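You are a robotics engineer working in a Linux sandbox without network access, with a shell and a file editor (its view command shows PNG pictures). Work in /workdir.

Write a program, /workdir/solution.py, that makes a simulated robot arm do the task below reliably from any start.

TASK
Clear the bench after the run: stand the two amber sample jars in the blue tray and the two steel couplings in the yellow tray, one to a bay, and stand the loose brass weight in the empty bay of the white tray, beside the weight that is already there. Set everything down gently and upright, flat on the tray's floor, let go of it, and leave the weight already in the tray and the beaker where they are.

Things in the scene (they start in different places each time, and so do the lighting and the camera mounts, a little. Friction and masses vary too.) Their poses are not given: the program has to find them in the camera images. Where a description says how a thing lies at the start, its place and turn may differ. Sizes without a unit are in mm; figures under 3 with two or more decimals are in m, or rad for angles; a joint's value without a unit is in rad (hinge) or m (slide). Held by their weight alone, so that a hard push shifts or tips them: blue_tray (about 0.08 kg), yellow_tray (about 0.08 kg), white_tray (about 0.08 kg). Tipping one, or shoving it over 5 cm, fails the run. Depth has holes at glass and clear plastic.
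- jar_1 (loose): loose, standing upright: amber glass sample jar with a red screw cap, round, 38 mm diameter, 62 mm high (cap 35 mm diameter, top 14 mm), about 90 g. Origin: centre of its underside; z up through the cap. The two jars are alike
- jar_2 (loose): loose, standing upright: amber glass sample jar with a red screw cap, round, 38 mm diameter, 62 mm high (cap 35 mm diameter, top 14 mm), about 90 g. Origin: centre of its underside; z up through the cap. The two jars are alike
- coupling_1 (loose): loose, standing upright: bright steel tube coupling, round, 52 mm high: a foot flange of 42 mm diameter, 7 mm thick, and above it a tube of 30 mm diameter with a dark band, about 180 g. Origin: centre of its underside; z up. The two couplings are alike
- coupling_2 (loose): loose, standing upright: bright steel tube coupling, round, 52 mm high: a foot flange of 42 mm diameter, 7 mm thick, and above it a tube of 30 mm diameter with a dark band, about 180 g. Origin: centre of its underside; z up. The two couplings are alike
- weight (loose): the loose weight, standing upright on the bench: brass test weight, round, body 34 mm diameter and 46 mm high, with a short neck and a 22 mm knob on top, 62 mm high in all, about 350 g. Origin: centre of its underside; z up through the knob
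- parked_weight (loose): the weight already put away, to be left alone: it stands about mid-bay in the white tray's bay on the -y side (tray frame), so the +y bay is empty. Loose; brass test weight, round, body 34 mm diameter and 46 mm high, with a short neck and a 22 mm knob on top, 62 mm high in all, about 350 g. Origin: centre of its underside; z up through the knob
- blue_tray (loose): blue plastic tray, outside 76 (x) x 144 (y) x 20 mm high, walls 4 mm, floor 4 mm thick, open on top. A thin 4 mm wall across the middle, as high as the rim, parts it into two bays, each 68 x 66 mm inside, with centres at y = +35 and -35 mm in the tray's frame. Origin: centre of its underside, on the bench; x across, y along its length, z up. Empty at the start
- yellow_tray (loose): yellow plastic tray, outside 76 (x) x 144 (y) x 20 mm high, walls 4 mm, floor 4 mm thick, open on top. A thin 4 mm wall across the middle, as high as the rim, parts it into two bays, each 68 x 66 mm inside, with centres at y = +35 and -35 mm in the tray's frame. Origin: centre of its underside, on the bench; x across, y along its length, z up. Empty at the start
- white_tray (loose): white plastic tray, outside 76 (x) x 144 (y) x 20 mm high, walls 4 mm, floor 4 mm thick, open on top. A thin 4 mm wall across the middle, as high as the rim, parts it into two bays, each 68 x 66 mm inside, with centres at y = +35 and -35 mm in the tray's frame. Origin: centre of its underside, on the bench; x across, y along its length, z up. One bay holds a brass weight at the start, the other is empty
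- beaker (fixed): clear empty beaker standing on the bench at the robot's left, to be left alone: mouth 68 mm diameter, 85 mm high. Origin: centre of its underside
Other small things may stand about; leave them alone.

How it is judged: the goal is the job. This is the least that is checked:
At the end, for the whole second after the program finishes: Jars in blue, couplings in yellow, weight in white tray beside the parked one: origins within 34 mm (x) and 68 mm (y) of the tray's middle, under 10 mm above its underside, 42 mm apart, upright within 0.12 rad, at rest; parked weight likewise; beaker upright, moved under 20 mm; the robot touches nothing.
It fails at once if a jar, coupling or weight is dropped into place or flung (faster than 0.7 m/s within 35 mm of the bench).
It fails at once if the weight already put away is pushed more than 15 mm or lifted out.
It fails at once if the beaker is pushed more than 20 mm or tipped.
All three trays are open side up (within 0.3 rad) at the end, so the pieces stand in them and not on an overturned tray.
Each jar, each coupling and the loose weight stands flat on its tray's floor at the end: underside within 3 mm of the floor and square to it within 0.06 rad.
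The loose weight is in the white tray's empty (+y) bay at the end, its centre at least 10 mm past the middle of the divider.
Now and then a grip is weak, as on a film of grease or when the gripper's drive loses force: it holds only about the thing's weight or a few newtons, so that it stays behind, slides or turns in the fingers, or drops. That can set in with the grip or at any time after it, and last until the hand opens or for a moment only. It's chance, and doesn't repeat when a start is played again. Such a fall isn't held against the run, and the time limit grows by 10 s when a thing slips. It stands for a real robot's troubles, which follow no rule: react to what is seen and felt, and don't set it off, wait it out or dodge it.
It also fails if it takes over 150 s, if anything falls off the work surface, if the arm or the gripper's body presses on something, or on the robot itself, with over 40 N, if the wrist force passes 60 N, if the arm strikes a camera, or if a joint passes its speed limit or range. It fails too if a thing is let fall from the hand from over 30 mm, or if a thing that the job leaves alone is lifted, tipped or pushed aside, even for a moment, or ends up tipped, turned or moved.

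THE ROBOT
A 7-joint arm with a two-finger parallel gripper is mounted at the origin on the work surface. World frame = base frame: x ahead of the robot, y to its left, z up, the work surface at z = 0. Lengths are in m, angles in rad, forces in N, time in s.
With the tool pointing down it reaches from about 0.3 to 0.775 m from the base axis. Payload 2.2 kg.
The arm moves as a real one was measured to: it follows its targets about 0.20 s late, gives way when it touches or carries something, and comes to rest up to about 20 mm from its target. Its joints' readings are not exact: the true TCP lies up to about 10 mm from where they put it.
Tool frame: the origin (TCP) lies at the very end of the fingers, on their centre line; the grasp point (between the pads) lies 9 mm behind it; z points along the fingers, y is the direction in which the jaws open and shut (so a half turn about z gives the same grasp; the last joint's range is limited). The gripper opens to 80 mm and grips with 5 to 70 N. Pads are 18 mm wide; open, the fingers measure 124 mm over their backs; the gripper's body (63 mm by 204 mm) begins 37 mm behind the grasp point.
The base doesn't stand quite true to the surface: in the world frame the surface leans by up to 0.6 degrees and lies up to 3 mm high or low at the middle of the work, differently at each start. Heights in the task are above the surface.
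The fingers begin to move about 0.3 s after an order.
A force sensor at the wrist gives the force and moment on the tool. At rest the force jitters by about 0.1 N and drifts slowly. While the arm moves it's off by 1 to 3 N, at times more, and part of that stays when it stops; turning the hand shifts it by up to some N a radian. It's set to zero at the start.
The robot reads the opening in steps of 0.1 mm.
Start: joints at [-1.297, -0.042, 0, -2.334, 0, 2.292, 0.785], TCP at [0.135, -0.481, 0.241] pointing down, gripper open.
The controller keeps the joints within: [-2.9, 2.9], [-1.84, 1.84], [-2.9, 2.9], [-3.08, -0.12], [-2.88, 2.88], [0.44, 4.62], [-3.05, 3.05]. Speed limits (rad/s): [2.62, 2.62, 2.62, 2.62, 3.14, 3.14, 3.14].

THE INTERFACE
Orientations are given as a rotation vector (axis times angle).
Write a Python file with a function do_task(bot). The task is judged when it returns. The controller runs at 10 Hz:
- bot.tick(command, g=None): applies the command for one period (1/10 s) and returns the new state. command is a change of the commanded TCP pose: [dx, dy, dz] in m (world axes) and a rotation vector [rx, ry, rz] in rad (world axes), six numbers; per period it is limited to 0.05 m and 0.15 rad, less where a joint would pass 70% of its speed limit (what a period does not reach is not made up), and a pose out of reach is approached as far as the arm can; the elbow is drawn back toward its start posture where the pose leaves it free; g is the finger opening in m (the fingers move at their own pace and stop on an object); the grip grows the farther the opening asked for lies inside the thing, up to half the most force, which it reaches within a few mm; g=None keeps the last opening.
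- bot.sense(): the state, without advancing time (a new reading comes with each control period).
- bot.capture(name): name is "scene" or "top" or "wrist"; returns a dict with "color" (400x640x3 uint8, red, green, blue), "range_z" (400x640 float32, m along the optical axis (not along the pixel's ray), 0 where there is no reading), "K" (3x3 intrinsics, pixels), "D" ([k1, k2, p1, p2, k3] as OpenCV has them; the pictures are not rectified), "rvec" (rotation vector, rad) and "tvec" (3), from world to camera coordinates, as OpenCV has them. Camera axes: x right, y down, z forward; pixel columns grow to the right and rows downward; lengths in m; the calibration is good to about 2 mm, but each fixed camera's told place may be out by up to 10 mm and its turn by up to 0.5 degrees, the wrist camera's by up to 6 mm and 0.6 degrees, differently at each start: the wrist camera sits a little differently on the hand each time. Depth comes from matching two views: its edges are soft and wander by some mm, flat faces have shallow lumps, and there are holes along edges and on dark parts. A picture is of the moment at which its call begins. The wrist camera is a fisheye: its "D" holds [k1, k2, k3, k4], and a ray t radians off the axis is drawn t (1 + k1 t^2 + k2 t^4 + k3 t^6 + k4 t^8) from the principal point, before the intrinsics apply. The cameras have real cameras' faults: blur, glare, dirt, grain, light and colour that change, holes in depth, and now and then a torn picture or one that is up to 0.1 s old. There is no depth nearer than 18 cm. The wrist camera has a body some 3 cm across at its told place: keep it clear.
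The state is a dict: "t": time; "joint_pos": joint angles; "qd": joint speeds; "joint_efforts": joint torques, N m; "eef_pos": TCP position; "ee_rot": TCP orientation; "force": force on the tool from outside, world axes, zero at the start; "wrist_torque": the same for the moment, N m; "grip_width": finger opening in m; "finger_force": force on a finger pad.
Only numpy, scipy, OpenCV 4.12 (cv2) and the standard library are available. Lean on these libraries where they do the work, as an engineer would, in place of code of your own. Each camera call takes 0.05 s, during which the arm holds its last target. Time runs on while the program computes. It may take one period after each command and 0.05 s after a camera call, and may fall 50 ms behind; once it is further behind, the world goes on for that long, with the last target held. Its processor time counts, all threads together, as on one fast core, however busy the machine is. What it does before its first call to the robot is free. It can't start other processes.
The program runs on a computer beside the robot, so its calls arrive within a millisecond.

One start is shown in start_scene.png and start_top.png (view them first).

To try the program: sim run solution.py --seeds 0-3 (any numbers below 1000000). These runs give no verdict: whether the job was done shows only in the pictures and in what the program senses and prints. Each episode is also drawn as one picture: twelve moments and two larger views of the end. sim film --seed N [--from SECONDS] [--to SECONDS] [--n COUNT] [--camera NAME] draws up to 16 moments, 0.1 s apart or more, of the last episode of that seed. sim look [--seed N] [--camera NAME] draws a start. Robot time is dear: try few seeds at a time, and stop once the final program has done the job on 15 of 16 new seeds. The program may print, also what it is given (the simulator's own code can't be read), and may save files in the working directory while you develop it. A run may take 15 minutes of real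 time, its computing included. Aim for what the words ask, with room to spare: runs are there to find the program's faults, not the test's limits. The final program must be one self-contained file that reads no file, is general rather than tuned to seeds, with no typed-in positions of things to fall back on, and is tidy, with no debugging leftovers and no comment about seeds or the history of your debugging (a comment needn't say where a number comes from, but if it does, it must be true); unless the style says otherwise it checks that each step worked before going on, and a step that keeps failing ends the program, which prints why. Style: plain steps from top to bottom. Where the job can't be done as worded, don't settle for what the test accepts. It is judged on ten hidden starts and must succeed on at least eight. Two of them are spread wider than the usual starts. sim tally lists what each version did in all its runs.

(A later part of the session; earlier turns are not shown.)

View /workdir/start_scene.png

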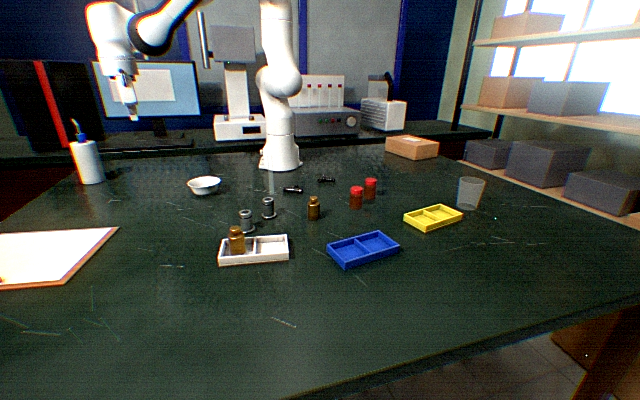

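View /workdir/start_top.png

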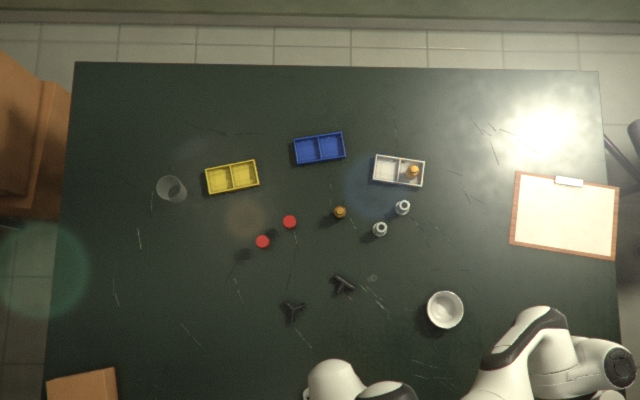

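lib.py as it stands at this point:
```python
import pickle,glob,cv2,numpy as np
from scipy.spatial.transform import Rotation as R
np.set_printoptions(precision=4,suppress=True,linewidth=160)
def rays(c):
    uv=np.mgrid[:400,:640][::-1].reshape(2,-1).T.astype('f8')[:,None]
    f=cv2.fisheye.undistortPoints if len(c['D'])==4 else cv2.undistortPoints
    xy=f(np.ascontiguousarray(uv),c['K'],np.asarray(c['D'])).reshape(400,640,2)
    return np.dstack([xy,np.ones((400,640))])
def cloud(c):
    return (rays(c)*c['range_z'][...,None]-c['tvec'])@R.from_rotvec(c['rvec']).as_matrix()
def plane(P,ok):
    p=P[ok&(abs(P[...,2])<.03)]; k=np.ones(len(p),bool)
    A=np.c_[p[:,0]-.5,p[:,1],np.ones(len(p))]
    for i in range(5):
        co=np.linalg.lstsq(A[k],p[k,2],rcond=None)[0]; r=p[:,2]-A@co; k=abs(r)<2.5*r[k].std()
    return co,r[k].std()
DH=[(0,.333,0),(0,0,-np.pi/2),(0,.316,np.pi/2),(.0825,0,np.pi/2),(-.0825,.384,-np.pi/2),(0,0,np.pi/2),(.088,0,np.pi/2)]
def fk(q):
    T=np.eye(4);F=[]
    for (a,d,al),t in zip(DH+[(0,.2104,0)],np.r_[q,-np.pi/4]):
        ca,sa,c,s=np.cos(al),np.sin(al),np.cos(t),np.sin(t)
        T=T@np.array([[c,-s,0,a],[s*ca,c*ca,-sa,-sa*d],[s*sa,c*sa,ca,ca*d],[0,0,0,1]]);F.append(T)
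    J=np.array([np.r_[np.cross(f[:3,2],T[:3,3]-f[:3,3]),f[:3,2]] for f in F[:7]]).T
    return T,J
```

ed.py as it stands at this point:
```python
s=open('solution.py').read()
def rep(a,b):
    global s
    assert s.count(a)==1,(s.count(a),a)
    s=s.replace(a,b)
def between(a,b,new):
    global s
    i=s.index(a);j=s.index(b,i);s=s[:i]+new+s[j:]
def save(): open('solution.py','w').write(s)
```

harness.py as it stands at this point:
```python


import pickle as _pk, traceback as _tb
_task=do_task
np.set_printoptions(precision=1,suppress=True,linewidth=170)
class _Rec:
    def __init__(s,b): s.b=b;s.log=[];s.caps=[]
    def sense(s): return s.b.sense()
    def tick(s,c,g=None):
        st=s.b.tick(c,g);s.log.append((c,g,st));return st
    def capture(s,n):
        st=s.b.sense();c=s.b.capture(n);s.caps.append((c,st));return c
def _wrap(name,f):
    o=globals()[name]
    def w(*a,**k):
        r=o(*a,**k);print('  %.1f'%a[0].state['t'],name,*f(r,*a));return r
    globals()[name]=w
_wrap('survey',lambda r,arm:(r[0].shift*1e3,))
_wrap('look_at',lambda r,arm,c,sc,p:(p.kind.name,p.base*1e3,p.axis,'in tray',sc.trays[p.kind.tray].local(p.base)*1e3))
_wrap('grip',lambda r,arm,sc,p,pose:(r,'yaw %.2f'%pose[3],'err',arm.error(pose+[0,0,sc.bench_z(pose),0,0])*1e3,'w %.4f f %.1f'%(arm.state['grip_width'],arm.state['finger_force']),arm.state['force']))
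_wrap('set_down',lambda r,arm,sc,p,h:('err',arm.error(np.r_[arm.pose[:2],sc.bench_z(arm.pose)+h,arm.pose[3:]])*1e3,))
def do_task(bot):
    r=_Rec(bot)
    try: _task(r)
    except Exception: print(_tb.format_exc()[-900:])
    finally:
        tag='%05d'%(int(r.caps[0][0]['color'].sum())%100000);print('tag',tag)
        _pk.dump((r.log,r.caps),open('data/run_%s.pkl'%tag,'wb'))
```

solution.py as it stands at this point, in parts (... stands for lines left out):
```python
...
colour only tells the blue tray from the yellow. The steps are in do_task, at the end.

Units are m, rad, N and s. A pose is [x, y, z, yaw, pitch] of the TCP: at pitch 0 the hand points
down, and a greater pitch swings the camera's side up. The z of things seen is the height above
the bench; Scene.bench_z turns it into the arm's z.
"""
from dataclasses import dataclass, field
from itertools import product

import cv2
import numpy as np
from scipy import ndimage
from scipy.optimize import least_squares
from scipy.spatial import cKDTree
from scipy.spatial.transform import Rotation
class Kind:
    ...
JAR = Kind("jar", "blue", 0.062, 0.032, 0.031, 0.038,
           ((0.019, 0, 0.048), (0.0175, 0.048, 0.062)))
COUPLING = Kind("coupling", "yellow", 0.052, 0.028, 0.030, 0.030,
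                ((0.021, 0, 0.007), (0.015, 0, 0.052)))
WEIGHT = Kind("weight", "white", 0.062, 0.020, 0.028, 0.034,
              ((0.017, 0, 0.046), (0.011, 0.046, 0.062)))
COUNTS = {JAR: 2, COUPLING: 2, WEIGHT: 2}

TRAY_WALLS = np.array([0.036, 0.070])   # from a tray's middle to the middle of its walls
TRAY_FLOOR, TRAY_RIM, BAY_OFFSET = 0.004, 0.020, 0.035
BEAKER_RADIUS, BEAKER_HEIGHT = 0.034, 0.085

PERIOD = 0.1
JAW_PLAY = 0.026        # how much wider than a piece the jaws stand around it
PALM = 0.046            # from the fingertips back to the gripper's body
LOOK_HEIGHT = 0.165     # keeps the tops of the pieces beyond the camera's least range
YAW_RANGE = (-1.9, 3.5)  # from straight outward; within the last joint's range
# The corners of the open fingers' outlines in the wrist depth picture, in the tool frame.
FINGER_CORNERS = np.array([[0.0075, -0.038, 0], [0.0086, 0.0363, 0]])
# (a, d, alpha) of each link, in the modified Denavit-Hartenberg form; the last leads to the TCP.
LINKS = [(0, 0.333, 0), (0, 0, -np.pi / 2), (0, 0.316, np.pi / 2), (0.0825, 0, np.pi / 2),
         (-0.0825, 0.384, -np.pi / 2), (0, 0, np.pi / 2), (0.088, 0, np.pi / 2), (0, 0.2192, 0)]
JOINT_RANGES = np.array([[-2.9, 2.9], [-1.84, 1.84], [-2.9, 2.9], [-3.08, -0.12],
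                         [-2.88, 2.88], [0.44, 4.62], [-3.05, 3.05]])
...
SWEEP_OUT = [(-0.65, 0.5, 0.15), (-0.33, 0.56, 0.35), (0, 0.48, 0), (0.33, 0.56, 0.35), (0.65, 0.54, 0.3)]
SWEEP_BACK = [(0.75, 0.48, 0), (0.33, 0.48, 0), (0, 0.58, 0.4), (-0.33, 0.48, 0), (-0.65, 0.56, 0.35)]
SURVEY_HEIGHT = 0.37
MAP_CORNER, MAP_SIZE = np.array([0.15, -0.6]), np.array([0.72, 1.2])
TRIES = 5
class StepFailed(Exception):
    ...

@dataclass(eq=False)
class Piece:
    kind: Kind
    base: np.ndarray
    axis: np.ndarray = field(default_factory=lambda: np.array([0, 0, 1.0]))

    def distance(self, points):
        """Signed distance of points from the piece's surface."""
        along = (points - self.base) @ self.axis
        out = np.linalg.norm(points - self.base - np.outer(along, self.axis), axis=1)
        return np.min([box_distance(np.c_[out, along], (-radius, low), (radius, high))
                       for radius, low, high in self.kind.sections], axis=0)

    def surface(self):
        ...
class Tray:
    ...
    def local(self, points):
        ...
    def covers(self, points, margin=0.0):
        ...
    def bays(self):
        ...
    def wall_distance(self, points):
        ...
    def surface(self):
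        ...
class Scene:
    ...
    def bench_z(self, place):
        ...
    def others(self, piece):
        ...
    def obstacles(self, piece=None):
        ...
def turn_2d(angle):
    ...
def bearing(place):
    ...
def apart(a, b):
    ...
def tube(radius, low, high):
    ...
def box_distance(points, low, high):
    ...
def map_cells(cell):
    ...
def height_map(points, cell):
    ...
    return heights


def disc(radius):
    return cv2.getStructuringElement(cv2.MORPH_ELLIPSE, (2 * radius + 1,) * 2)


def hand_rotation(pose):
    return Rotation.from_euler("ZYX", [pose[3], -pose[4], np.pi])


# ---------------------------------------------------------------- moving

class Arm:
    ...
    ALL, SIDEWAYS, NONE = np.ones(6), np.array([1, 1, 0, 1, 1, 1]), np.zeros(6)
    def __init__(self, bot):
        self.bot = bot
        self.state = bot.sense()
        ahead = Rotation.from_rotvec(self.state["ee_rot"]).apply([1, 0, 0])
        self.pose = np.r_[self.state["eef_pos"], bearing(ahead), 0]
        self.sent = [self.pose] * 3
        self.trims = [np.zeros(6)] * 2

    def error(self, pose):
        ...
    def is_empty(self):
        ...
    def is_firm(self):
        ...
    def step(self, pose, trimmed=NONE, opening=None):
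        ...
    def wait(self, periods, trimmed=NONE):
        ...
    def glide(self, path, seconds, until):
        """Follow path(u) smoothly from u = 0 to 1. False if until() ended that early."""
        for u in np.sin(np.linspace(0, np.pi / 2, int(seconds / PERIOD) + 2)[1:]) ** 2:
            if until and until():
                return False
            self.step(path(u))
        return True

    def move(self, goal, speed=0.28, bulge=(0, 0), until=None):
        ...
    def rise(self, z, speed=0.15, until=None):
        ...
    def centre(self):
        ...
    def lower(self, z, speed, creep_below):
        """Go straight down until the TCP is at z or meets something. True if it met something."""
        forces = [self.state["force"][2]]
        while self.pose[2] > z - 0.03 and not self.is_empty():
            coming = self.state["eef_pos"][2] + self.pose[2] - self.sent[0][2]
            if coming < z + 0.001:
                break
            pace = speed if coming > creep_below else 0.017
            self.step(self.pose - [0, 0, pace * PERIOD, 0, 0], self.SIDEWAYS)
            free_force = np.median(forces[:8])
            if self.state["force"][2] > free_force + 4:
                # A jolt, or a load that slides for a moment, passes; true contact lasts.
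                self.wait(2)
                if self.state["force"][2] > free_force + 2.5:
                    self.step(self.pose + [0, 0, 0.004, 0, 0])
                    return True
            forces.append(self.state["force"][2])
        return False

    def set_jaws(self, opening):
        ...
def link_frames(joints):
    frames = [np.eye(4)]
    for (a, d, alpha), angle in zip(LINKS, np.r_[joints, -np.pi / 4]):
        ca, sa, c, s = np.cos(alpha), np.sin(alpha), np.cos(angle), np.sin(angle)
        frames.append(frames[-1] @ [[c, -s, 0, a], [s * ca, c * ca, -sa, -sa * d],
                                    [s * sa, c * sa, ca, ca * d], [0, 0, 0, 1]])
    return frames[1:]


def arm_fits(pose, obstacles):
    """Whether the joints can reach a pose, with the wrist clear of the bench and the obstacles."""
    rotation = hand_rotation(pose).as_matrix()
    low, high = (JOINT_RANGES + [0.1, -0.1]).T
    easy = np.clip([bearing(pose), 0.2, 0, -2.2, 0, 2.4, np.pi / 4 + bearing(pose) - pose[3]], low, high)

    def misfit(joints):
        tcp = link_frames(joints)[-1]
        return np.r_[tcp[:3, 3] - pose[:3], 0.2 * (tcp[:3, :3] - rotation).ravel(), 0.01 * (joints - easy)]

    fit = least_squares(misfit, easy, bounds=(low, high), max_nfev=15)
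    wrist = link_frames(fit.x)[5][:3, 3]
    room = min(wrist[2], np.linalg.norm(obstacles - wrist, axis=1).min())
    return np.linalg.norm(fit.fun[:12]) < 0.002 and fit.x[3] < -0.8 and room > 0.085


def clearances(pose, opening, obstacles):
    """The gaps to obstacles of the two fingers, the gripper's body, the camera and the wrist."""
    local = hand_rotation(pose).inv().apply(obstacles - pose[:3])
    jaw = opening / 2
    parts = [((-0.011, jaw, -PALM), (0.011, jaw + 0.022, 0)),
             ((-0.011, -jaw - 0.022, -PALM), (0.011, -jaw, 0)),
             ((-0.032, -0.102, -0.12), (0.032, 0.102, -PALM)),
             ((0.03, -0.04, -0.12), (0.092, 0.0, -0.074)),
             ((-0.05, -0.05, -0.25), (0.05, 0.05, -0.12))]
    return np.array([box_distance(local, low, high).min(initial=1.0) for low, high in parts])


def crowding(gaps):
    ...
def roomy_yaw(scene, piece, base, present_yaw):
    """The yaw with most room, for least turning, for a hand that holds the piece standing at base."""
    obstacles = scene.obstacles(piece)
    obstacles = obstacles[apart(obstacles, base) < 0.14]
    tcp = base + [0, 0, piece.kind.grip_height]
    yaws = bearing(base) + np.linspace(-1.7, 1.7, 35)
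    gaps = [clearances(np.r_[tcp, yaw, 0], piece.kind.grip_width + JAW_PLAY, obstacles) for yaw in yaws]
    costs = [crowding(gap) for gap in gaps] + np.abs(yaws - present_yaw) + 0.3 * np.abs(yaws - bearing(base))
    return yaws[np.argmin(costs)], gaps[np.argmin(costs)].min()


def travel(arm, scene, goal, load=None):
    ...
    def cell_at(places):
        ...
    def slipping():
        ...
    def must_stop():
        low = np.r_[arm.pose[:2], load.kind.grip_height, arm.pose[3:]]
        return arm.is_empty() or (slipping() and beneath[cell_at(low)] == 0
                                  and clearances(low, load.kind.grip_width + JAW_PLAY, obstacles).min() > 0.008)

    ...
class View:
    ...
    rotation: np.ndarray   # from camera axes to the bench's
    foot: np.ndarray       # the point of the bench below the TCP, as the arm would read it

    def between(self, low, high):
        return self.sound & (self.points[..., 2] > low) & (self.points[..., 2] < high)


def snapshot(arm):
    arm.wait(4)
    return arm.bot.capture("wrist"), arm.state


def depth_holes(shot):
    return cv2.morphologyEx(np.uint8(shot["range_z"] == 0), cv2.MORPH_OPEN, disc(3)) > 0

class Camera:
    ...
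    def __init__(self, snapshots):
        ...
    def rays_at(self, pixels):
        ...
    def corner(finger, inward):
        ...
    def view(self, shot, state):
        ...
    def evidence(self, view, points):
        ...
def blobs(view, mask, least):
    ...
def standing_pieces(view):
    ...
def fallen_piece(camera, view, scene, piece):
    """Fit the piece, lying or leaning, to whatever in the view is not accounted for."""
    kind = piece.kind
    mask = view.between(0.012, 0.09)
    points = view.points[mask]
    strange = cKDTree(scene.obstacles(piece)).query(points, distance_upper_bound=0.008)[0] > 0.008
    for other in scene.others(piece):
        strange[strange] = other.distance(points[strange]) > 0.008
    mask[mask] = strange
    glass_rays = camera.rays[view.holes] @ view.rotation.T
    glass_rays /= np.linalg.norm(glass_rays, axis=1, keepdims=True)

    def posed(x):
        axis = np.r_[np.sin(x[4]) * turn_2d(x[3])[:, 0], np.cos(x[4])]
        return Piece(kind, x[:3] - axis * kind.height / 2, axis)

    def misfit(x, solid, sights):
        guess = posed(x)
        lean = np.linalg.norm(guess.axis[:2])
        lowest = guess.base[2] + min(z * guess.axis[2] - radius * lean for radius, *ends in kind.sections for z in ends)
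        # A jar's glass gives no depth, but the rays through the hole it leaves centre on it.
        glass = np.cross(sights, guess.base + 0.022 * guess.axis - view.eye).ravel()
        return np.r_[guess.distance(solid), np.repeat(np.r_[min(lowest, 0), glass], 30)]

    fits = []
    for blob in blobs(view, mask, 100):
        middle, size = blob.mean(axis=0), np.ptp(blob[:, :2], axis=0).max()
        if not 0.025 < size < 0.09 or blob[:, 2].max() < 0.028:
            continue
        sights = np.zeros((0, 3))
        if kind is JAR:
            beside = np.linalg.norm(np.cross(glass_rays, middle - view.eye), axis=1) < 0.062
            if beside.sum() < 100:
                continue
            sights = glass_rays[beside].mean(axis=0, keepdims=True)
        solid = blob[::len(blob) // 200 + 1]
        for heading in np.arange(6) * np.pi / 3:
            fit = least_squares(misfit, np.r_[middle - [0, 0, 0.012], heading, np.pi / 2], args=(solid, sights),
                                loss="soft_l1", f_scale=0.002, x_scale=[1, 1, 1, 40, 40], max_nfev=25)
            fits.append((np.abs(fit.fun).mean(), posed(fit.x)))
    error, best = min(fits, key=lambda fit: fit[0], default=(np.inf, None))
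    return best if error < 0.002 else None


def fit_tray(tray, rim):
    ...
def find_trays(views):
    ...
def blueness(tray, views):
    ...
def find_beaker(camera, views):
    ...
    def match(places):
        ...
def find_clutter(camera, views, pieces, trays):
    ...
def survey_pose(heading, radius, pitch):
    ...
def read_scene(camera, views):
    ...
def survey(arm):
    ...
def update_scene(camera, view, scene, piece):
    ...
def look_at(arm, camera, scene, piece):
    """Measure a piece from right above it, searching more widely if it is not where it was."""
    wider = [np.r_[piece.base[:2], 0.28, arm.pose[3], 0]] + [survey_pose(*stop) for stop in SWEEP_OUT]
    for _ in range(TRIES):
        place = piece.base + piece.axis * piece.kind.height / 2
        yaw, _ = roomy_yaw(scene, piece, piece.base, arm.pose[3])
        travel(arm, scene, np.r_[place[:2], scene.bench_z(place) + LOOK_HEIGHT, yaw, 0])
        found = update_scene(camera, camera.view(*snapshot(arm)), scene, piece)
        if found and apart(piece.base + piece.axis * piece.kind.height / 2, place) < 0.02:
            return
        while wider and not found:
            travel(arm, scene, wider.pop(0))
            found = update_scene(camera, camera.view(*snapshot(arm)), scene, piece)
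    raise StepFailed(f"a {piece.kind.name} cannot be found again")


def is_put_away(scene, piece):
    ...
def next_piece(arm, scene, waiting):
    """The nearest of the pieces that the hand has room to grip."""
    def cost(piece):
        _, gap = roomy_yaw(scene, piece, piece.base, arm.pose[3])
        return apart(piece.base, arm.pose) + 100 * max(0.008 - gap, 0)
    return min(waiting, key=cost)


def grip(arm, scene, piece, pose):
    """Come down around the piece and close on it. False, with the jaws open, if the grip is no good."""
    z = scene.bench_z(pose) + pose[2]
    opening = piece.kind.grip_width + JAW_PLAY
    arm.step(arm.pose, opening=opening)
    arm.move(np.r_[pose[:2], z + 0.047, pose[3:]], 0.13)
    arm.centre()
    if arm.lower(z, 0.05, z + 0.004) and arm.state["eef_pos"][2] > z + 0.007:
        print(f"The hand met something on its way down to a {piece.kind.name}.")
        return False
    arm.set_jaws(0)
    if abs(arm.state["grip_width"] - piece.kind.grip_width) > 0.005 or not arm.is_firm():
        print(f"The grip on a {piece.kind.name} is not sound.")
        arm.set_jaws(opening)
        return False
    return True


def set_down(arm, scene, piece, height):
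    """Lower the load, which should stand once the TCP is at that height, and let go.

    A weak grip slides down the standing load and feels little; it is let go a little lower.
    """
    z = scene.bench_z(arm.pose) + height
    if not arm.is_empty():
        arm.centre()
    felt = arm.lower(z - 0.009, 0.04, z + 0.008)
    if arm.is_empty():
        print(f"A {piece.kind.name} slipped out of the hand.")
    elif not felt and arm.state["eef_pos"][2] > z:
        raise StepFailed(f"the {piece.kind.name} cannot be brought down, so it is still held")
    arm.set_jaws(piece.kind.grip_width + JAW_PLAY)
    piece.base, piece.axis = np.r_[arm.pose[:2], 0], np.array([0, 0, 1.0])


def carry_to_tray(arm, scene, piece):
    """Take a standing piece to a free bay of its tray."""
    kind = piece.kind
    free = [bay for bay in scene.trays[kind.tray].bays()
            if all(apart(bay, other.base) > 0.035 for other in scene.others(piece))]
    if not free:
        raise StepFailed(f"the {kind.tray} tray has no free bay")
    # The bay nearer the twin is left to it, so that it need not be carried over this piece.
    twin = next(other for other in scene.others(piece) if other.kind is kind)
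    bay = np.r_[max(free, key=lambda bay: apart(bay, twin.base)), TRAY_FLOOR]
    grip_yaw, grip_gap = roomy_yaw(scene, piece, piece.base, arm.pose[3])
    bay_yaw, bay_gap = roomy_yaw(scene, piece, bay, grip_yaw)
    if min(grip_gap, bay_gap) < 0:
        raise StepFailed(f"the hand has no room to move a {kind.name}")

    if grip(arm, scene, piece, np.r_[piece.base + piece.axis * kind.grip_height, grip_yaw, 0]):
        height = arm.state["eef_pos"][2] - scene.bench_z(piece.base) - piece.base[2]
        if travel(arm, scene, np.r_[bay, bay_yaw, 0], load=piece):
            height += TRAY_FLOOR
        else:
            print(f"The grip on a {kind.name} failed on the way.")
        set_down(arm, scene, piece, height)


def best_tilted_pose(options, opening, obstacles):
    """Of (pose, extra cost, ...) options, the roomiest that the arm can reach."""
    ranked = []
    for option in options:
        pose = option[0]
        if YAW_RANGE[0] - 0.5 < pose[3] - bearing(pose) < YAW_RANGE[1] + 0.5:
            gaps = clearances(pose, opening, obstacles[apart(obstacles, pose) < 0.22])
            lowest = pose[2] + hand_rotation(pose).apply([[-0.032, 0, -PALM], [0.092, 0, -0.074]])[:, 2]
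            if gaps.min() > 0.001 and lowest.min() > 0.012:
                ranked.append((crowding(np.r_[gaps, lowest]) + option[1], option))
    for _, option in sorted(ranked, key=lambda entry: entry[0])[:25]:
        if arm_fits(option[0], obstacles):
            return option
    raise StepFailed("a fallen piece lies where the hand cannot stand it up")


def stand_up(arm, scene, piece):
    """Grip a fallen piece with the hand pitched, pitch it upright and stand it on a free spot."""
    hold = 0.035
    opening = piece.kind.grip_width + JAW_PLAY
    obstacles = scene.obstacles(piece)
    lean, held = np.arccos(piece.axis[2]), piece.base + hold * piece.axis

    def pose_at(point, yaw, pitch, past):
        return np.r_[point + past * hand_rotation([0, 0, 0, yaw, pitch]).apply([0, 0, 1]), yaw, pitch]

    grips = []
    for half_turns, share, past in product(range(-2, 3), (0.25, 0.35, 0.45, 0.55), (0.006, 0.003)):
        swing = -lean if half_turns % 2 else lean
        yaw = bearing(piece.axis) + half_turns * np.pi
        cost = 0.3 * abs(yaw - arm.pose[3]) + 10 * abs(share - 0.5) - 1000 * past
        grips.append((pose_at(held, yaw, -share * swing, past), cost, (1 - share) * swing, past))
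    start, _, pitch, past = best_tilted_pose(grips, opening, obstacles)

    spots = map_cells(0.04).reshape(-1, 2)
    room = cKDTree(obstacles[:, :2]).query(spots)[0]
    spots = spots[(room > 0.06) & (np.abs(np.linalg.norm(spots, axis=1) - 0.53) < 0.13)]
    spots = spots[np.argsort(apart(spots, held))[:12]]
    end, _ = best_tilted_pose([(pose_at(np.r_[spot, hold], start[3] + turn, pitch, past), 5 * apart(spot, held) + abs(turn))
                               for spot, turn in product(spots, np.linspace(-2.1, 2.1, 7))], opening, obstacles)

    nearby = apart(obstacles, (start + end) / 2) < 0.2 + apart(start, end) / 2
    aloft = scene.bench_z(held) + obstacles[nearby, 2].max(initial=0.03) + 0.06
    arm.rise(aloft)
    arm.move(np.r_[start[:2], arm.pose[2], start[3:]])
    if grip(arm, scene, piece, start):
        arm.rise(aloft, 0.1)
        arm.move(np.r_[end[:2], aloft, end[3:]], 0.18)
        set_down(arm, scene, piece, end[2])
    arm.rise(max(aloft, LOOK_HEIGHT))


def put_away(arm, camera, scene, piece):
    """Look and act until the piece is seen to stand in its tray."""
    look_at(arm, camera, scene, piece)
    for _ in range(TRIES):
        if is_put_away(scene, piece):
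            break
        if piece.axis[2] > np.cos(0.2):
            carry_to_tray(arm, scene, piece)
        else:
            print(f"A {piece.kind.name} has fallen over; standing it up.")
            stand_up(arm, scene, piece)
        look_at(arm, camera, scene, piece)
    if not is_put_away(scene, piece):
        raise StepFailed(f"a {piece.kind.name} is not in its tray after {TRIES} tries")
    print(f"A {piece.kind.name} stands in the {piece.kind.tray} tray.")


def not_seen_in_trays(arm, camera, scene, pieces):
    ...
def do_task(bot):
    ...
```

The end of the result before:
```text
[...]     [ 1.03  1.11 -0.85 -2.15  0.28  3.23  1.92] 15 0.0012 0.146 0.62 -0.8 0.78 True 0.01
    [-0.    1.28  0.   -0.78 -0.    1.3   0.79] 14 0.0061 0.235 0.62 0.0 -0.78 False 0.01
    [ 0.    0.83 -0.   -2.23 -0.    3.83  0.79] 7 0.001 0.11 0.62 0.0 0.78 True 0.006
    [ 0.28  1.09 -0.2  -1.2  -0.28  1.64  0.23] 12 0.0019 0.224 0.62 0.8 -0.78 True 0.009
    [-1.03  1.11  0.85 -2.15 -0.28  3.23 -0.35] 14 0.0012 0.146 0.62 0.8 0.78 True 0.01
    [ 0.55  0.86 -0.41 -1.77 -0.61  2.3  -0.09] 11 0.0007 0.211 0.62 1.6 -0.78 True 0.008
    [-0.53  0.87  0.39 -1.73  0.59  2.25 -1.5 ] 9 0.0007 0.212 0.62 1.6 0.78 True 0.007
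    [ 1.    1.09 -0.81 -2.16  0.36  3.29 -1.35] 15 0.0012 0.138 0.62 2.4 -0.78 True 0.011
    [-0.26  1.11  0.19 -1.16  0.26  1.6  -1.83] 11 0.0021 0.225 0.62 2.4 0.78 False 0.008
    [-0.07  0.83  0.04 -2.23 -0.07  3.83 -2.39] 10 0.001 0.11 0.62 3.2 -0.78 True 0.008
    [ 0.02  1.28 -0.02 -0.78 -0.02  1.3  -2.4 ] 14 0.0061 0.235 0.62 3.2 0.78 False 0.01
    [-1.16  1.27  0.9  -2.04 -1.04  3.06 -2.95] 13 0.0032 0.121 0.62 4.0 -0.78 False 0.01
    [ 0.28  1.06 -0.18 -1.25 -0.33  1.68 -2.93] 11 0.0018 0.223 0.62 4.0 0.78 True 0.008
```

```bash
cd /workdir; cat > o3.py <<'E'
from lib import *
import solution as S
for tag in ('08969','77752'):
  L,C=pickle.load(open('data/run_%s.pkl'%tag,'rb'));q0=L[0][2]['joint_pos']
  for w in ([0,0,1,0,0,0,0],[0,1,1,1,1,1,0],[0,1,1,1,1,1,1],[1]*7):
   for k in (.02,.05,.1,.2):
    q=q0.copy();E=[]
    for c,g,s in L:
        F=np.array(S.link_frames(q));T=F[-1];J=np.c_[np.cross(F[:7,:3,2],T[:3,3]-F[:7,:3,3]),F[:7,:3,2]].T
        e=np.r_[s['eef_pos']-T[:3,3],(R.from_rotvec(s['ee_rot'])*R.from_matrix(T[:3,:3]).inv()).as_rotvec()]
        pull=k*np.array(w)*(q0-q);q=q+pull+np.linalg.pinv(J)@(e-J@pull);E.append(q-s['joint_pos'])
    print(tag,w,k,abs(np.array(E)).max(0).round(2))
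  print(L[195][2]['joint_pos'])
E
python3 o3.py
```

```text
08969 [0, 0, 1, 0, 0, 0, 0] 0.02 [2.19 0.82 2.17 0.24 2.19 1.36 1.35]
08969 [0, 0, 1, 0, 0, 0, 0] 0.05 [0.38 0.03 0.38 0.03 0.11 0.08 0.16]
08969 [0, 0, 1, 0, 0, 0, 0] 0.1 [0.3  0.01 0.3  0.02 0.06 0.06 0.11]
08969 [0, 0, 1, 0, 0, 0, 0] 0.2 [0.29 0.01 0.29 0.02 0.06 0.05 0.11]
08969 [0, 1, 1, 1, 1, 1, 0] 0.02 [0.67 0.13 0.69 0.05 0.24 0.17 0.24]
08969 [0, 1, 1, 1, 1, 1, 0] 0.05 [0.19 0.02 0.2  0.02 0.08 0.04 0.07]
08969 [0, 1, 1, 1, 1, 1, 0] 0.1 [0.13 0.01 0.13 0.01 0.06 0.03 0.05]
08969 [0, 1, 1, 1, 1, 1, 0] 0.2 [0.21 0.02 0.2  0.02 0.06 0.05 0.1 ]
08969 [0, 1, 1, 1, 1, 1, 1] 0.02 [1.9  0.55 1.66 0.27 2.67 1.32 2.18]
08969 [0, 1, 1, 1, 1, 1, 1] 0.05 [0.81 0.16 0.8  0.05 0.22 0.19 0.29]
08969 [0, 1, 1, 1, 1, 1, 1] 0.1 [1.59 0.58 1.57 0.09 0.58 0.5  0.53]
08969 [0, 1, 1, 1, 1, 1, 1] 0.2 [1.23 0.54 1.03 0.48 4.15 1.4  3.86]
08969 [1, 1, 1, 1, 1, 1, 1] 0.02 [1.9  0.4  1.65 0.28 2.74 1.33 2.26]
08969 [1, 1, 1, 1, 1, 1, 1] 0.05 [1.9  0.4  1.66 0.28 2.76 1.34 2.29]
08969 [1, 1, 1, 1, 1, 1, 1] 0.1 [1.9  0.38 1.68 0.28 2.76 1.34 2.28]
08969 [1, 1, 1, 1, 1, 1, 1] 0.2 [1.9  0.38 1.69 0.27 2.76 1.34 2.28]
[ 0.8953  0.3061 -0.2456 -2.4833  2.4698  2.6721 -1.9744]
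77752 [0, 0, 1, 0, 0, 0, 0] 0.02 [0.47 0.04 0.47 0.02 0.29 0.09 0.21]
77752 [0, 0, 1, 0, 0, 0, 0] 0.05 [0.23 0.01 0.23 0.01 0.09 0.06 0.05]
77752 [0, 0, 1, 0, 0, 0, 0] 0.1 [0.28 0.01 0.28 0.01 0.12 0.08 0.07]
77752 [0, 0, 1, 0, 0, 0, 0] 0.2 [0.29 0.01 0.29 0.01 0.12 0.09 0.07]
77752 [0, 1, 1, 1, 1, 1, 0] 0.02 [0.4  0.04 0.4  0.02 0.24 0.08 0.17]
77752 [0, 1, 1, 1, 1, 1, 0] 0.05 [0.13 0.01 0.13 0.01 0.04 0.02 0.03]
77752 [0, 1, 1, 1, 1, 1, 0] 0.1 [0.09 0.01 0.09 0.01 0.03 0.02 0.02]
77752 [0, 1, 1, 1, 1, 1, 0] 0.2 [0.2  0.01 0.19 0.01 0.06 0.03 0.04]
77752 [0, 1, 1, 1, 1, 1, 1] 0.02 [0.59 0.11 0.6  0.03 0.3  0.14 0.2 ]
77752 [0, 1, 1, 1, 1, 1, 1] 0.05 [1.12 0.36 1.12 0.05 0.58 0.21 0.39]
77752 [0, 1, 1, 1, 1, 1, 1] 0.1 [1.38 0.72 1.36 0.06 1.1  0.23 0.76]
77752 [0, 1, 1, 1, 1, 1, 1] 0.2 [1.38 0.76 1.36 0.06 1.2  0.25 0.83]
77752 [1, 1, 1, 1, 1, 1, 1] 0.02 [1.42 0.74 1.36 0.07 1.17 0.27 0.81]
77752 [1, 1, 1, 1, 1, 1, 1] 0.05 [1.42 0.79 1.36 0.07 1.26 0.27 0.87]
77752 [1, 1, 1, 1, 1, 1, 1] 0.1 [1.44 0.79 1.36 0.07 1.29 0.26 0.89]
77752 [1, 1, 1, 1, 1, 1, 1] 0.2 [1.46 0.83 1.36 0.06 1.3  0.22 0.9 ]
[ 0.2088  0.5054  0.2488 -2.2736  0.8102  2.2869 -1.8362]
```

```bash
cd /workdir; python3 - <<'E'
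from ed import *
rep("    return frames[1:]\n","    return np.array(frames[1:])\n")
between('def arm_fits','def clearances','''def rehearse(arm, joints, poses, obstacles):
    """The joints after moving through the poses, or None if a joint or the wrist would be in trouble."""
    middle, span = JOINT_RANGES.mean(axis=1), np.ptp(JOINT_RANGES, axis=1)
    for start, goal in zip(poses, poses[1:]):
        for pose in np.linspace(start, goal, int(8 + 10 * np.linalg.norm(goal - start))):
            frames = link_frames(joints)
            places, axes = frames[:, :3, 3], frames[:7, :3, 2]
            jacobian = np.c_[np.cross(axes, places[7] - places[:7]), axes].T
            turn = hand_rotation(pose) * Rotation.from_matrix(frames[7, :3, :3]).inv()
            elbow_pull = 0.1 * np.r_[0, (arm.posture - joints)[1:6], 0]
            change = elbow_pull + np.linalg.pinv(jacobian) @ (
                np.r_[pose[:3] - places[7], turn.as_rotvec()] - jacobian @ elbow_pull)
            joints = joints + change
            room = min(places[5, 2], np.linalg.norm(obstacles - places[5], axis=1).min())
            if np.abs(change).max() > 0.2 or (np.abs(joints - middle) > span / 2 - 0.12).any() or room < 0.085:
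                return None
    return joints


''')
rep("        self.sent = [self.pose] * 3\n","        self.posture = self.state[\"joint_pos\"]\n        self.sent = [self.pose] * 3\n")
rep("PERIOD = 0.1\n","PERIOD = 0.1\nOPEN = 0.08\n")
rep('''def snapshot(arm):
''','''def snapshot(arm):
    arm.step(arm.pose, opening=OPEN)
''')
rep('''    glass_rays /= np.linalg.norm(glass_rays, axis=1, keepdims=True)
''','''    glass_rays /= np.linalg.norm(glass_rays, axis=1, keepdims=True)
    hole_of_ray = ndimage.label(view.holes)[0][view.holes]
''')
between('            beside = np.linalg','        solid = blob','''            off = np.linalg.norm(np.cross(glass_rays, middle - view.eye), axis=1)
            beside = np.isin(hole_of_ray, hole_of_ray[off < 0.02]) & (off < kind.height)
            if beside.sum() < 100:
                continue
            sights = glass_rays[beside].mean(axis=0, keepdims=True)
''')
rep('def hand_rotation','''def opening_for(width):
    return min(width + JAW_PLAY, OPEN)


def hand_rotation''')
rep("np.r_[tcp, yaw, 0], piece.kind.grip_width + JAW_PLAY,","np.r_[tcp, yaw, 0], piece.kind.grip_width,")
rep("load.kind.grip_width + JAW_PLAY","load.kind.grip_width")
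rep("def clearances(pose, opening,","def clearances(pose, width,")
rep("jaw = opening / 2","jaw = opening_for(width) / 2")
rep("of the two fingers, the gripper's body, the camera and the wrist.","of the fingers (opened for that width), the body, the camera and the wrist.")
rep("def grip(arm, scene, piece, pose):","def grip(arm, scene, piece, pose, width):")
rep('''    opening = piece.kind.grip_width + JAW_PLAY
    arm.step(''','''    opening = opening_for(width)
    arm.step(''')
rep('["grip_width"] - piece.kind.grip_width)','["grip_width"] - width)')
rep("def set_down(arm, scene, piece, height):","def set_down(arm, scene, piece, height, width):")
rep("arm.set_jaws(piece.kind.grip_width + JAW_PLAY)","arm.set_jaws(opening_for(width))")
rep("grip_yaw, 0]):","grip_yaw, 0], kind.grip_width):")
rep("        set_down(arm, scene, piece, height)","        set_down(arm, scene, piece, height, kind.grip_width)")
between('def best_tilted_pose','def put_away','''def roomiest(options, obstacles):
    """Of (pose, width, cost, ...) options, the few best in which the hand has room."""
    ranked = []
    for option in options:
        pose, width, cost = option[:3]
        if YAW_RANGE[0] < pose[3] - bearing(pose) < YAW_RANGE[1]:
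            gaps = clearances(pose, width, obstacles[apart(obstacles, pose) < 0.22])
            over_bench = pose[2] + hand_rotation(pose).apply([[-0.032, 0, -PALM], [0.092, 0, -0.074]])[:, 2]
            if gaps.min() > 0.001 and over_bench.min() > 0.01:
                ranked.append((crowding(np.r_[gaps, over_bench]) + cost, option))
    return [option for _, option in sorted(ranked, key=lambda entry: entry[0])[:8]]


def righting_moves(piece, spots, obstacles):
    """(grip pose, release pose, width): the hand pitches from one side to the other, standing the piece up."""
    hold, width = 0.035, piece.kind.grip_width
    lean, held = np.arccos(piece.axis[2]), piece.base + hold * piece.axis

    def pose_at(point, yaw, pitch, past):
        return np.r_[point + past * hand_rotation([0, 0, 0, yaw, pitch]).apply([0, 0, 1]), yaw, pitch]

    grips = []
    for half_turns, share, past in product(range(-2, 3), (0.3, 0.38, 0.46, 0.54), (0.005, 0.002)):
        swing = -lean if half_turns % 2 else lean
        yaw = bearing(piece.axis) + half_turns * np.pi
        cost = abs(yaw - bearing(held)) + 10 * abs(share - 0.5) - 1000 * past
        grips.append((pose_at(held, yaw, -share * swing, past), width, cost, (1 - share) * swing, past))
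    for start, _, _, pitch, past in roomiest(grips, obstacles):
        ends = [(pose_at(np.r_[spot, hold], start[3] + turn, pitch, past), width, 15 * apart(spot, held) + abs(turn))
                for spot, turn in product(spots, np.linspace(-2.1, 2.1, 7))]
        for end, _, _ in roomiest(ends, obstacles):
            yield start, end, width


def freeing_moves(piece, spots, obstacles):
    """(grip pose, release pose, width): a hemmed-in piece is taken by its sides or ends and laid in the open."""
    middle = piece.middle()
    grips = []
    for quarter_turns, up in product(range(-4, 5), (-0.006, -0.001, 0.004)):
        width = piece.kind.height if quarter_turns % 2 else piece.kind.grip_width
        yaw = bearing(piece.axis) + quarter_turns * np.pi / 2
        if up < 0 or quarter_turns % 2:
            grips.append((np.r_[middle + [0, 0, up], yaw, 0], width, abs(yaw - bearing(middle)) + 2000 * up))
    for start, width, _ in roomiest(grips, obstacles):
        height = start[2] - piece.surface()[:, 2].min()
        ends = [(np.r_[spot, height, start[3], 0], width, apart(spot, middle)) for spot in spots]
        for end, _, _ in roomiest(ends, obstacles):
            yield start, end, width


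def open_spots(near, room, obstacles):
    """The nearest few spots in easy reach that have so much room around them."""
    spots = map_cells(0.03).reshape(-1, 2)
    spots = spots[np.abs(np.linalg.norm(spots, axis=1) - 0.52) < 0.1]
    spots = spots[cKDTree(obstacles[:, :2]).query(spots)[0] > room]
    return spots[np.argsort(apart(spots, near))[:20:2]]


def recover(arm, scene, piece):
    """Stand a fallen piece up on the bench or, failing that, move it to where that can be done."""
    obstacles = scene.obstacles(piece)
    for start, end, width in chain(righting_moves(piece, open_spots(piece.middle(), 0.06, obstacles), obstacles),
                                   freeing_moves(piece, open_spots(piece.middle(), 0.09, obstacles), obstacles)):
        nearby = apart(obstacles, (start + end) / 2) < 0.16 + apart(start, end) / 2
        aloft = scene.bench_z(start) + obstacles[nearby, 2].max(initial=0.02) + 0.05
        high = max(aloft, arm.pose[2])
        over_start, over_end = at_height(start, high), at_height(end, aloft)
        level = np.r_[end[:2], high, end[3], 0]
        if rehearse(arm, [arm.pose, over_start, start, at_height(start, aloft), over_end, end,
                          at_height(end, high), level], obstacles):
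            break
    else:
        raise StepFailed(f"a {piece.kind.name} has fallen where the hand cannot get at it")

    arm.rise(high)
    arm.move(over_start)
    if grip(arm, scene, piece, start, width):
        arm.rise(aloft, 0.08, arm.is_empty)
        arm.move(over_end, 0.18, until=arm.is_empty)
        set_down(arm, scene, piece, end[2], width)
    arm.rise(high)
    arm.move(np.r_[arm.pose[:4], 0])


''')
rep('''def rehearse(arm, joints, poses, obstacles):
    """The joints after moving through the poses, or None if a joint or the wrist would be in trouble."""
''','''def rehearse(arm, poses, obstacles):
    """Whether the arm can move through the poses within its joints' limits and with its wrist clear."""
    joints = arm.state["joint_pos"]
''')
rep('''                return None
    return joints
''','''                return False
    return True
''')
rep('def opening_for','''def at_height(pose, z):
    return np.r_[pose[:2], z, pose[3:]]


def opening_for''')
rep("import product","import chain, product")
rep('''has fallen over; standing it up.")
            stand_up(''','''has fallen over.")
            recover(''')
rep('''    def distance(self''','''    def middle(self):
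        return self.base + self.axis * self.kind.height / 2

    def distance(self''')
rep("place = piece.base + piece.axis * piece.kind.height / 2","place = piece.middle()")
rep("apart(piece.base + piece.axis * piece.kind.height / 2, place)","apart(piece.middle(), place)")
rep("TRIES = 5","TRIES = 6")
save()
E
sed -i 's/lambda r,arm,sc,p,pose:/lambda r,arm,sc,p,pose,w:/; s/lambda r,arm,sc,p,h:/lambda r,arm,sc,p,h,w:/; s/.yaw %.2f.%pose\[3\]/"yaw",pose[3:]/' harness.py
cat > topple.py <<'E'

_pa=put_away
_done=set()
def put_away(arm,camera,scene,piece):
    if piece.kind not in _done:
        _done.add(piece.kind)
        look_at(arm,camera,scene,piece)
        k=piece.kind;ob=scene.obstacles(piece)
        sp=map_cells(.02).reshape(-1,2);sp=sp[(abs(np.linalg.norm(sp,axis=1)-.54)<.08)&(abs(sp[:,1])<.3)]
        room=cKDTree(ob[:,:2]).query(sp)[0];rng=np.random.default_rng();sp=rng.permutation(sp[(room>ROOM)&(room<ROOM+.02)])[:10]
        for end,_,_ in roomiest([(np.r_[s,.03,bearing(s)+y,.75],.04,rng.random()*30) for s in sp for y in np.linspace(-1.6,3,8)],ob):
            if rehearse(arm,[arm.pose,at_height(end,.16),end],ob): break
        if grip(arm,scene,piece,np.r_[piece.base[:2],k.grip_height,roomy_yaw(scene,piece,piece.base,arm.pose[3])[0],0],k.grip_width):
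            arm.rise(.17);arm.move(np.r_[end[:2],.17,end[3:]]);arm.move(np.r_[end[:2],.07,end[3:]])
            set_down(arm,scene,piece,.032,k.grip_width);arm.rise(.17);arm.move(np.r_[arm.pose[:4],0])
        _pa(arm,camera,scene,piece)
        if len(_done)==3: raise StepFailed('test over')
ROOM=.05
E
cat solution.py harness.py topple.py > dev2.py; sim run dev2.py --seeds 3-4
```

```text
seed 3: ran (113.95 s, 3.25 s of it while the program computed)
  peaks (forces smoothed over 0.04 s; joint_speed as a share of its limit): {'wrist_N': 4.33, 'joint_speed': 0.69}
  printed:
      8.0 survey [-0.9  0.5  2.4]
      10.2 look_at coupling [480.7 348.5   0.1] [0. 0. 1.] in tray [135.4 -36.6]
      13.8 grip True yaw [1.3 0. ] err [-1.4 -0.8 -0.   1.   1.7 -0.9] w 0.0298 f 34.9 [-0.9 -0.7 -0.3]
      21.9 set_down err [-1.6 -0.4  1.8 -0.9  8.5 -1.7]
      28.1 look_at coupling [499.4 211.4  21.4] [ 1.   0.2 -0.1] in tray [96.3 99.4]
    A coupling has fallen over.
      33.2 grip True yaw [0.2 0. ] err [ 2.6  0.3  0.2 -6.  -2.4  5.9] w 0.0293 f 35.0 [-0.5  0.   0. ]
      40.8 set_down err [-1.5 -0.7  1.2 -0.8  3.9 -0.3]
      42.9 look_at coupling [443.6 219.2  21.6] [ 1.   0.2 -0.1] in tray [152.6 101.3]
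    A coupling has fallen over.
      46.9 grip True yaw [0.2 0. ] err [-1.4 -0.9  1.2  3.   2.  -2.4] w 0.0293 f 35.0 [-0.5 -0.1 -0.3]
      53.6 set_down err [-2.6 -1.8  0.2 -2.9  5.3  1.5]
      55.8 look_at coupling [439.6 219.1  21.4] [ 1.   0.2 -0.1] in tray [156.5 102.2]
    A coupling has fallen over.
      59.5 grip True yaw [0.2 0. ] err [-1.3 -1.   1.2 -2.1 -0.4  1.3] w 0.0293 f 35.0 [-0.8  0.1 -0.4]
      65.7 set_down err [-2.6 -2.   0.2 -4.5  4.6  1.5]
      67.8 look_at coupling [439.8 219.7  21.4] [ 1.   0.2 -0.1] in tray [156.5 101.5]
    A coupling has fallen over.
      71.7 grip True yaw [0.2 0. ] err [-1.4 -0.7  1.2 -0.6  0.4  0.6] w 0.0293 f 35.0 [-0.9  0.2 -0.4]
      77.9 set_down err [-2.8 -1.5  0.3 -2.3  5.6 -0.2]
      80.0 look_at coupling [439.4 219.4  21.4] [ 1.   0.2 -0.1] in tray [156.7 101.9]
    A coupling has fallen over.
      83.8 grip True yaw [0.2 0. ] err [-0.8 -1.8  1.1  1.6  1.5 -2.8] w 0.0293 f 35.0 [-0.8  0.3 -0.4]
      90.5 set_down err [-0.9 -0.5  2.8 -1.3  2.1 -0. ]
      92.6 look_at coupling [440.3 219.6  21.4] [ 1.   0.2 -0.1] in tray [155.9 101.6]
    A coupling has fallen over.
      101.1 grip True yaw [3.3 0.9] err [1.8 1.  0.2 0.1 2.3 0.3] w 0.0293 f 34.8 [-0.4 -0.9 -0. ]
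      109.3 set_down err [ -2.4  -2.2   7.  -12.2  -1.3  -1.4]
      112.5 look_at coupling [505.3 220.2   0.2] [0. 0. 1.] in tray [92.  89.7]
    Stopped: a coupling is not in its tray after 6 tries.
    tag 18876
seed 4: ran (123.77 s, 1.12 s of it while the program computed)
  peaks (forces smoothed over 0.04 s; joint_speed as a share of its limit): {'wrist_N': 6.51, 'joint_speed': 0.7}
  printed:
      8.0 survey [-1.9  0.5 -4. ]
      10.2 look_at jar [455.2 219.7  -0.1] [0. 0. 1.] in tray [ 223.3 -392.8]
      13.6 grip True yaw [0.6 0. ] err [-1.6 -0.5  1.4  1.1  0.4 -3.5] w 0.0370 f 35.0 [ 1.8  0.3 -0. ]
      20.9 set_down err [ 0.7 -0.4  6.3  0.5  0.3 -2.4]
      27.3 look_at jar [515.4 215.1  19.6] [ 0.9 -0.4 -0. ] in tray [ 163.5 -401. ]
    A jar has fallen over.
      32.2 grip True yaw [-0.4 -0.5] err [-0.9 -0.   0.4 -1.6  0.3 -3. ] w 0.0370 f 35.0 [ 0.8 -0.8 -0.1]
      42.2 set_down err [ -1.4  -3.3   5.6 -17.6  -0.8  11.2]
      45.5 look_at jar [466.4 325.7  -0. ] [0. 0. 1.] in tray [ 234.9 -498.8]
      48.6 grip True yaw [1.4 0. ] err [-0.5 -1.6  1.3  1.2  0.9 20.6] w 0.0371 f 35.0 [2.1 0.6 0.7]
      57.2 set_down err [-0.   0.4  4.7  0.4 -0.5  0. ]
      58.9 look_at jar [ 598.3 -178.6    4. ] [0. 0. 1.] in tray [ -0.6 -35.8]
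    A jar stands in the blue tray.
      60.4 look_at weight [ 483.9 -174.    -0.1] [0. 0. 1.] in tray [-134.  -350.8]
      63.2 grip True yaw [0.8 0. ] err [ 0.2  0.   1.   2.1 -0.3  1.5] w 0.0332 f 35.0 [1.5 0.  0.2]
      70.5 set_down err [ 0.8  0.3  3.6  7.1  3.7 -3.9]
      76.4 look_at weight [ 476.5 -290.2   16.8] [ 0.7 -0.7 -0. ] in tray [-140.4 -467. ]
    A weight has fallen over.
      81.7 grip True yaw [-0.7 -0.5] err [ 1.4 -0.7  0.5 -0.1 -0.7  0.1] w 0.0332 f 35.0 [ 0.9 -0.7  0.2]
      89.7 set_down err [-4.1  0.9  2.9 -3.2  7.7  6.6]
      93.5 look_at weight [ 502.8 -307.    -0.1] [0. 0. 1.] in tray [-114.  -483.7]
      96.4 grip True yaw [0.6 0. ] err [-0.6  0.3 -0.2  1.   1.  -0.3] w 0.0332 f 34.9 [1.  0.5 1.3]
      105.5 set_down err [-3.8 -1.6 -1.8 -3.2  8.3 -0.1]
      107.1 look_at weight [622.2 211.    3.9] [0. 0. 1.] in tray [ 0.4 37.1]
    A weight stands in the white tray.
      108.9 look_at coupling [399.7 164.6   0.2] [0. 0. 1.] in tray [ 242.3 -134. ]
      112.7 grip True yaw [1.3 0. ] err [ 2.4  0.8  0.6 -1.2 -2.   1.2] w 0.0298 f 35.0 [ 2.2  0.6 -0.3]
      119.1 set_down err [-0.7 -0.2  2.9  1.7  4.6 -0.9]
      122.1 look_at coupling [527.7 235.6  21.4] [-0.7 -0.7 -0.1] in tray [ 127.8 -225.2]
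    A coupling has fallen over.
    Stopped: a coupling has fallen where the hand cannot get at it.
    tag 56786
seed 3 drawn, picture: /workdir/pics/film_19_3.png
seed 4 drawn, picture: /workdir/pics/film_19_4.png
2 run
```

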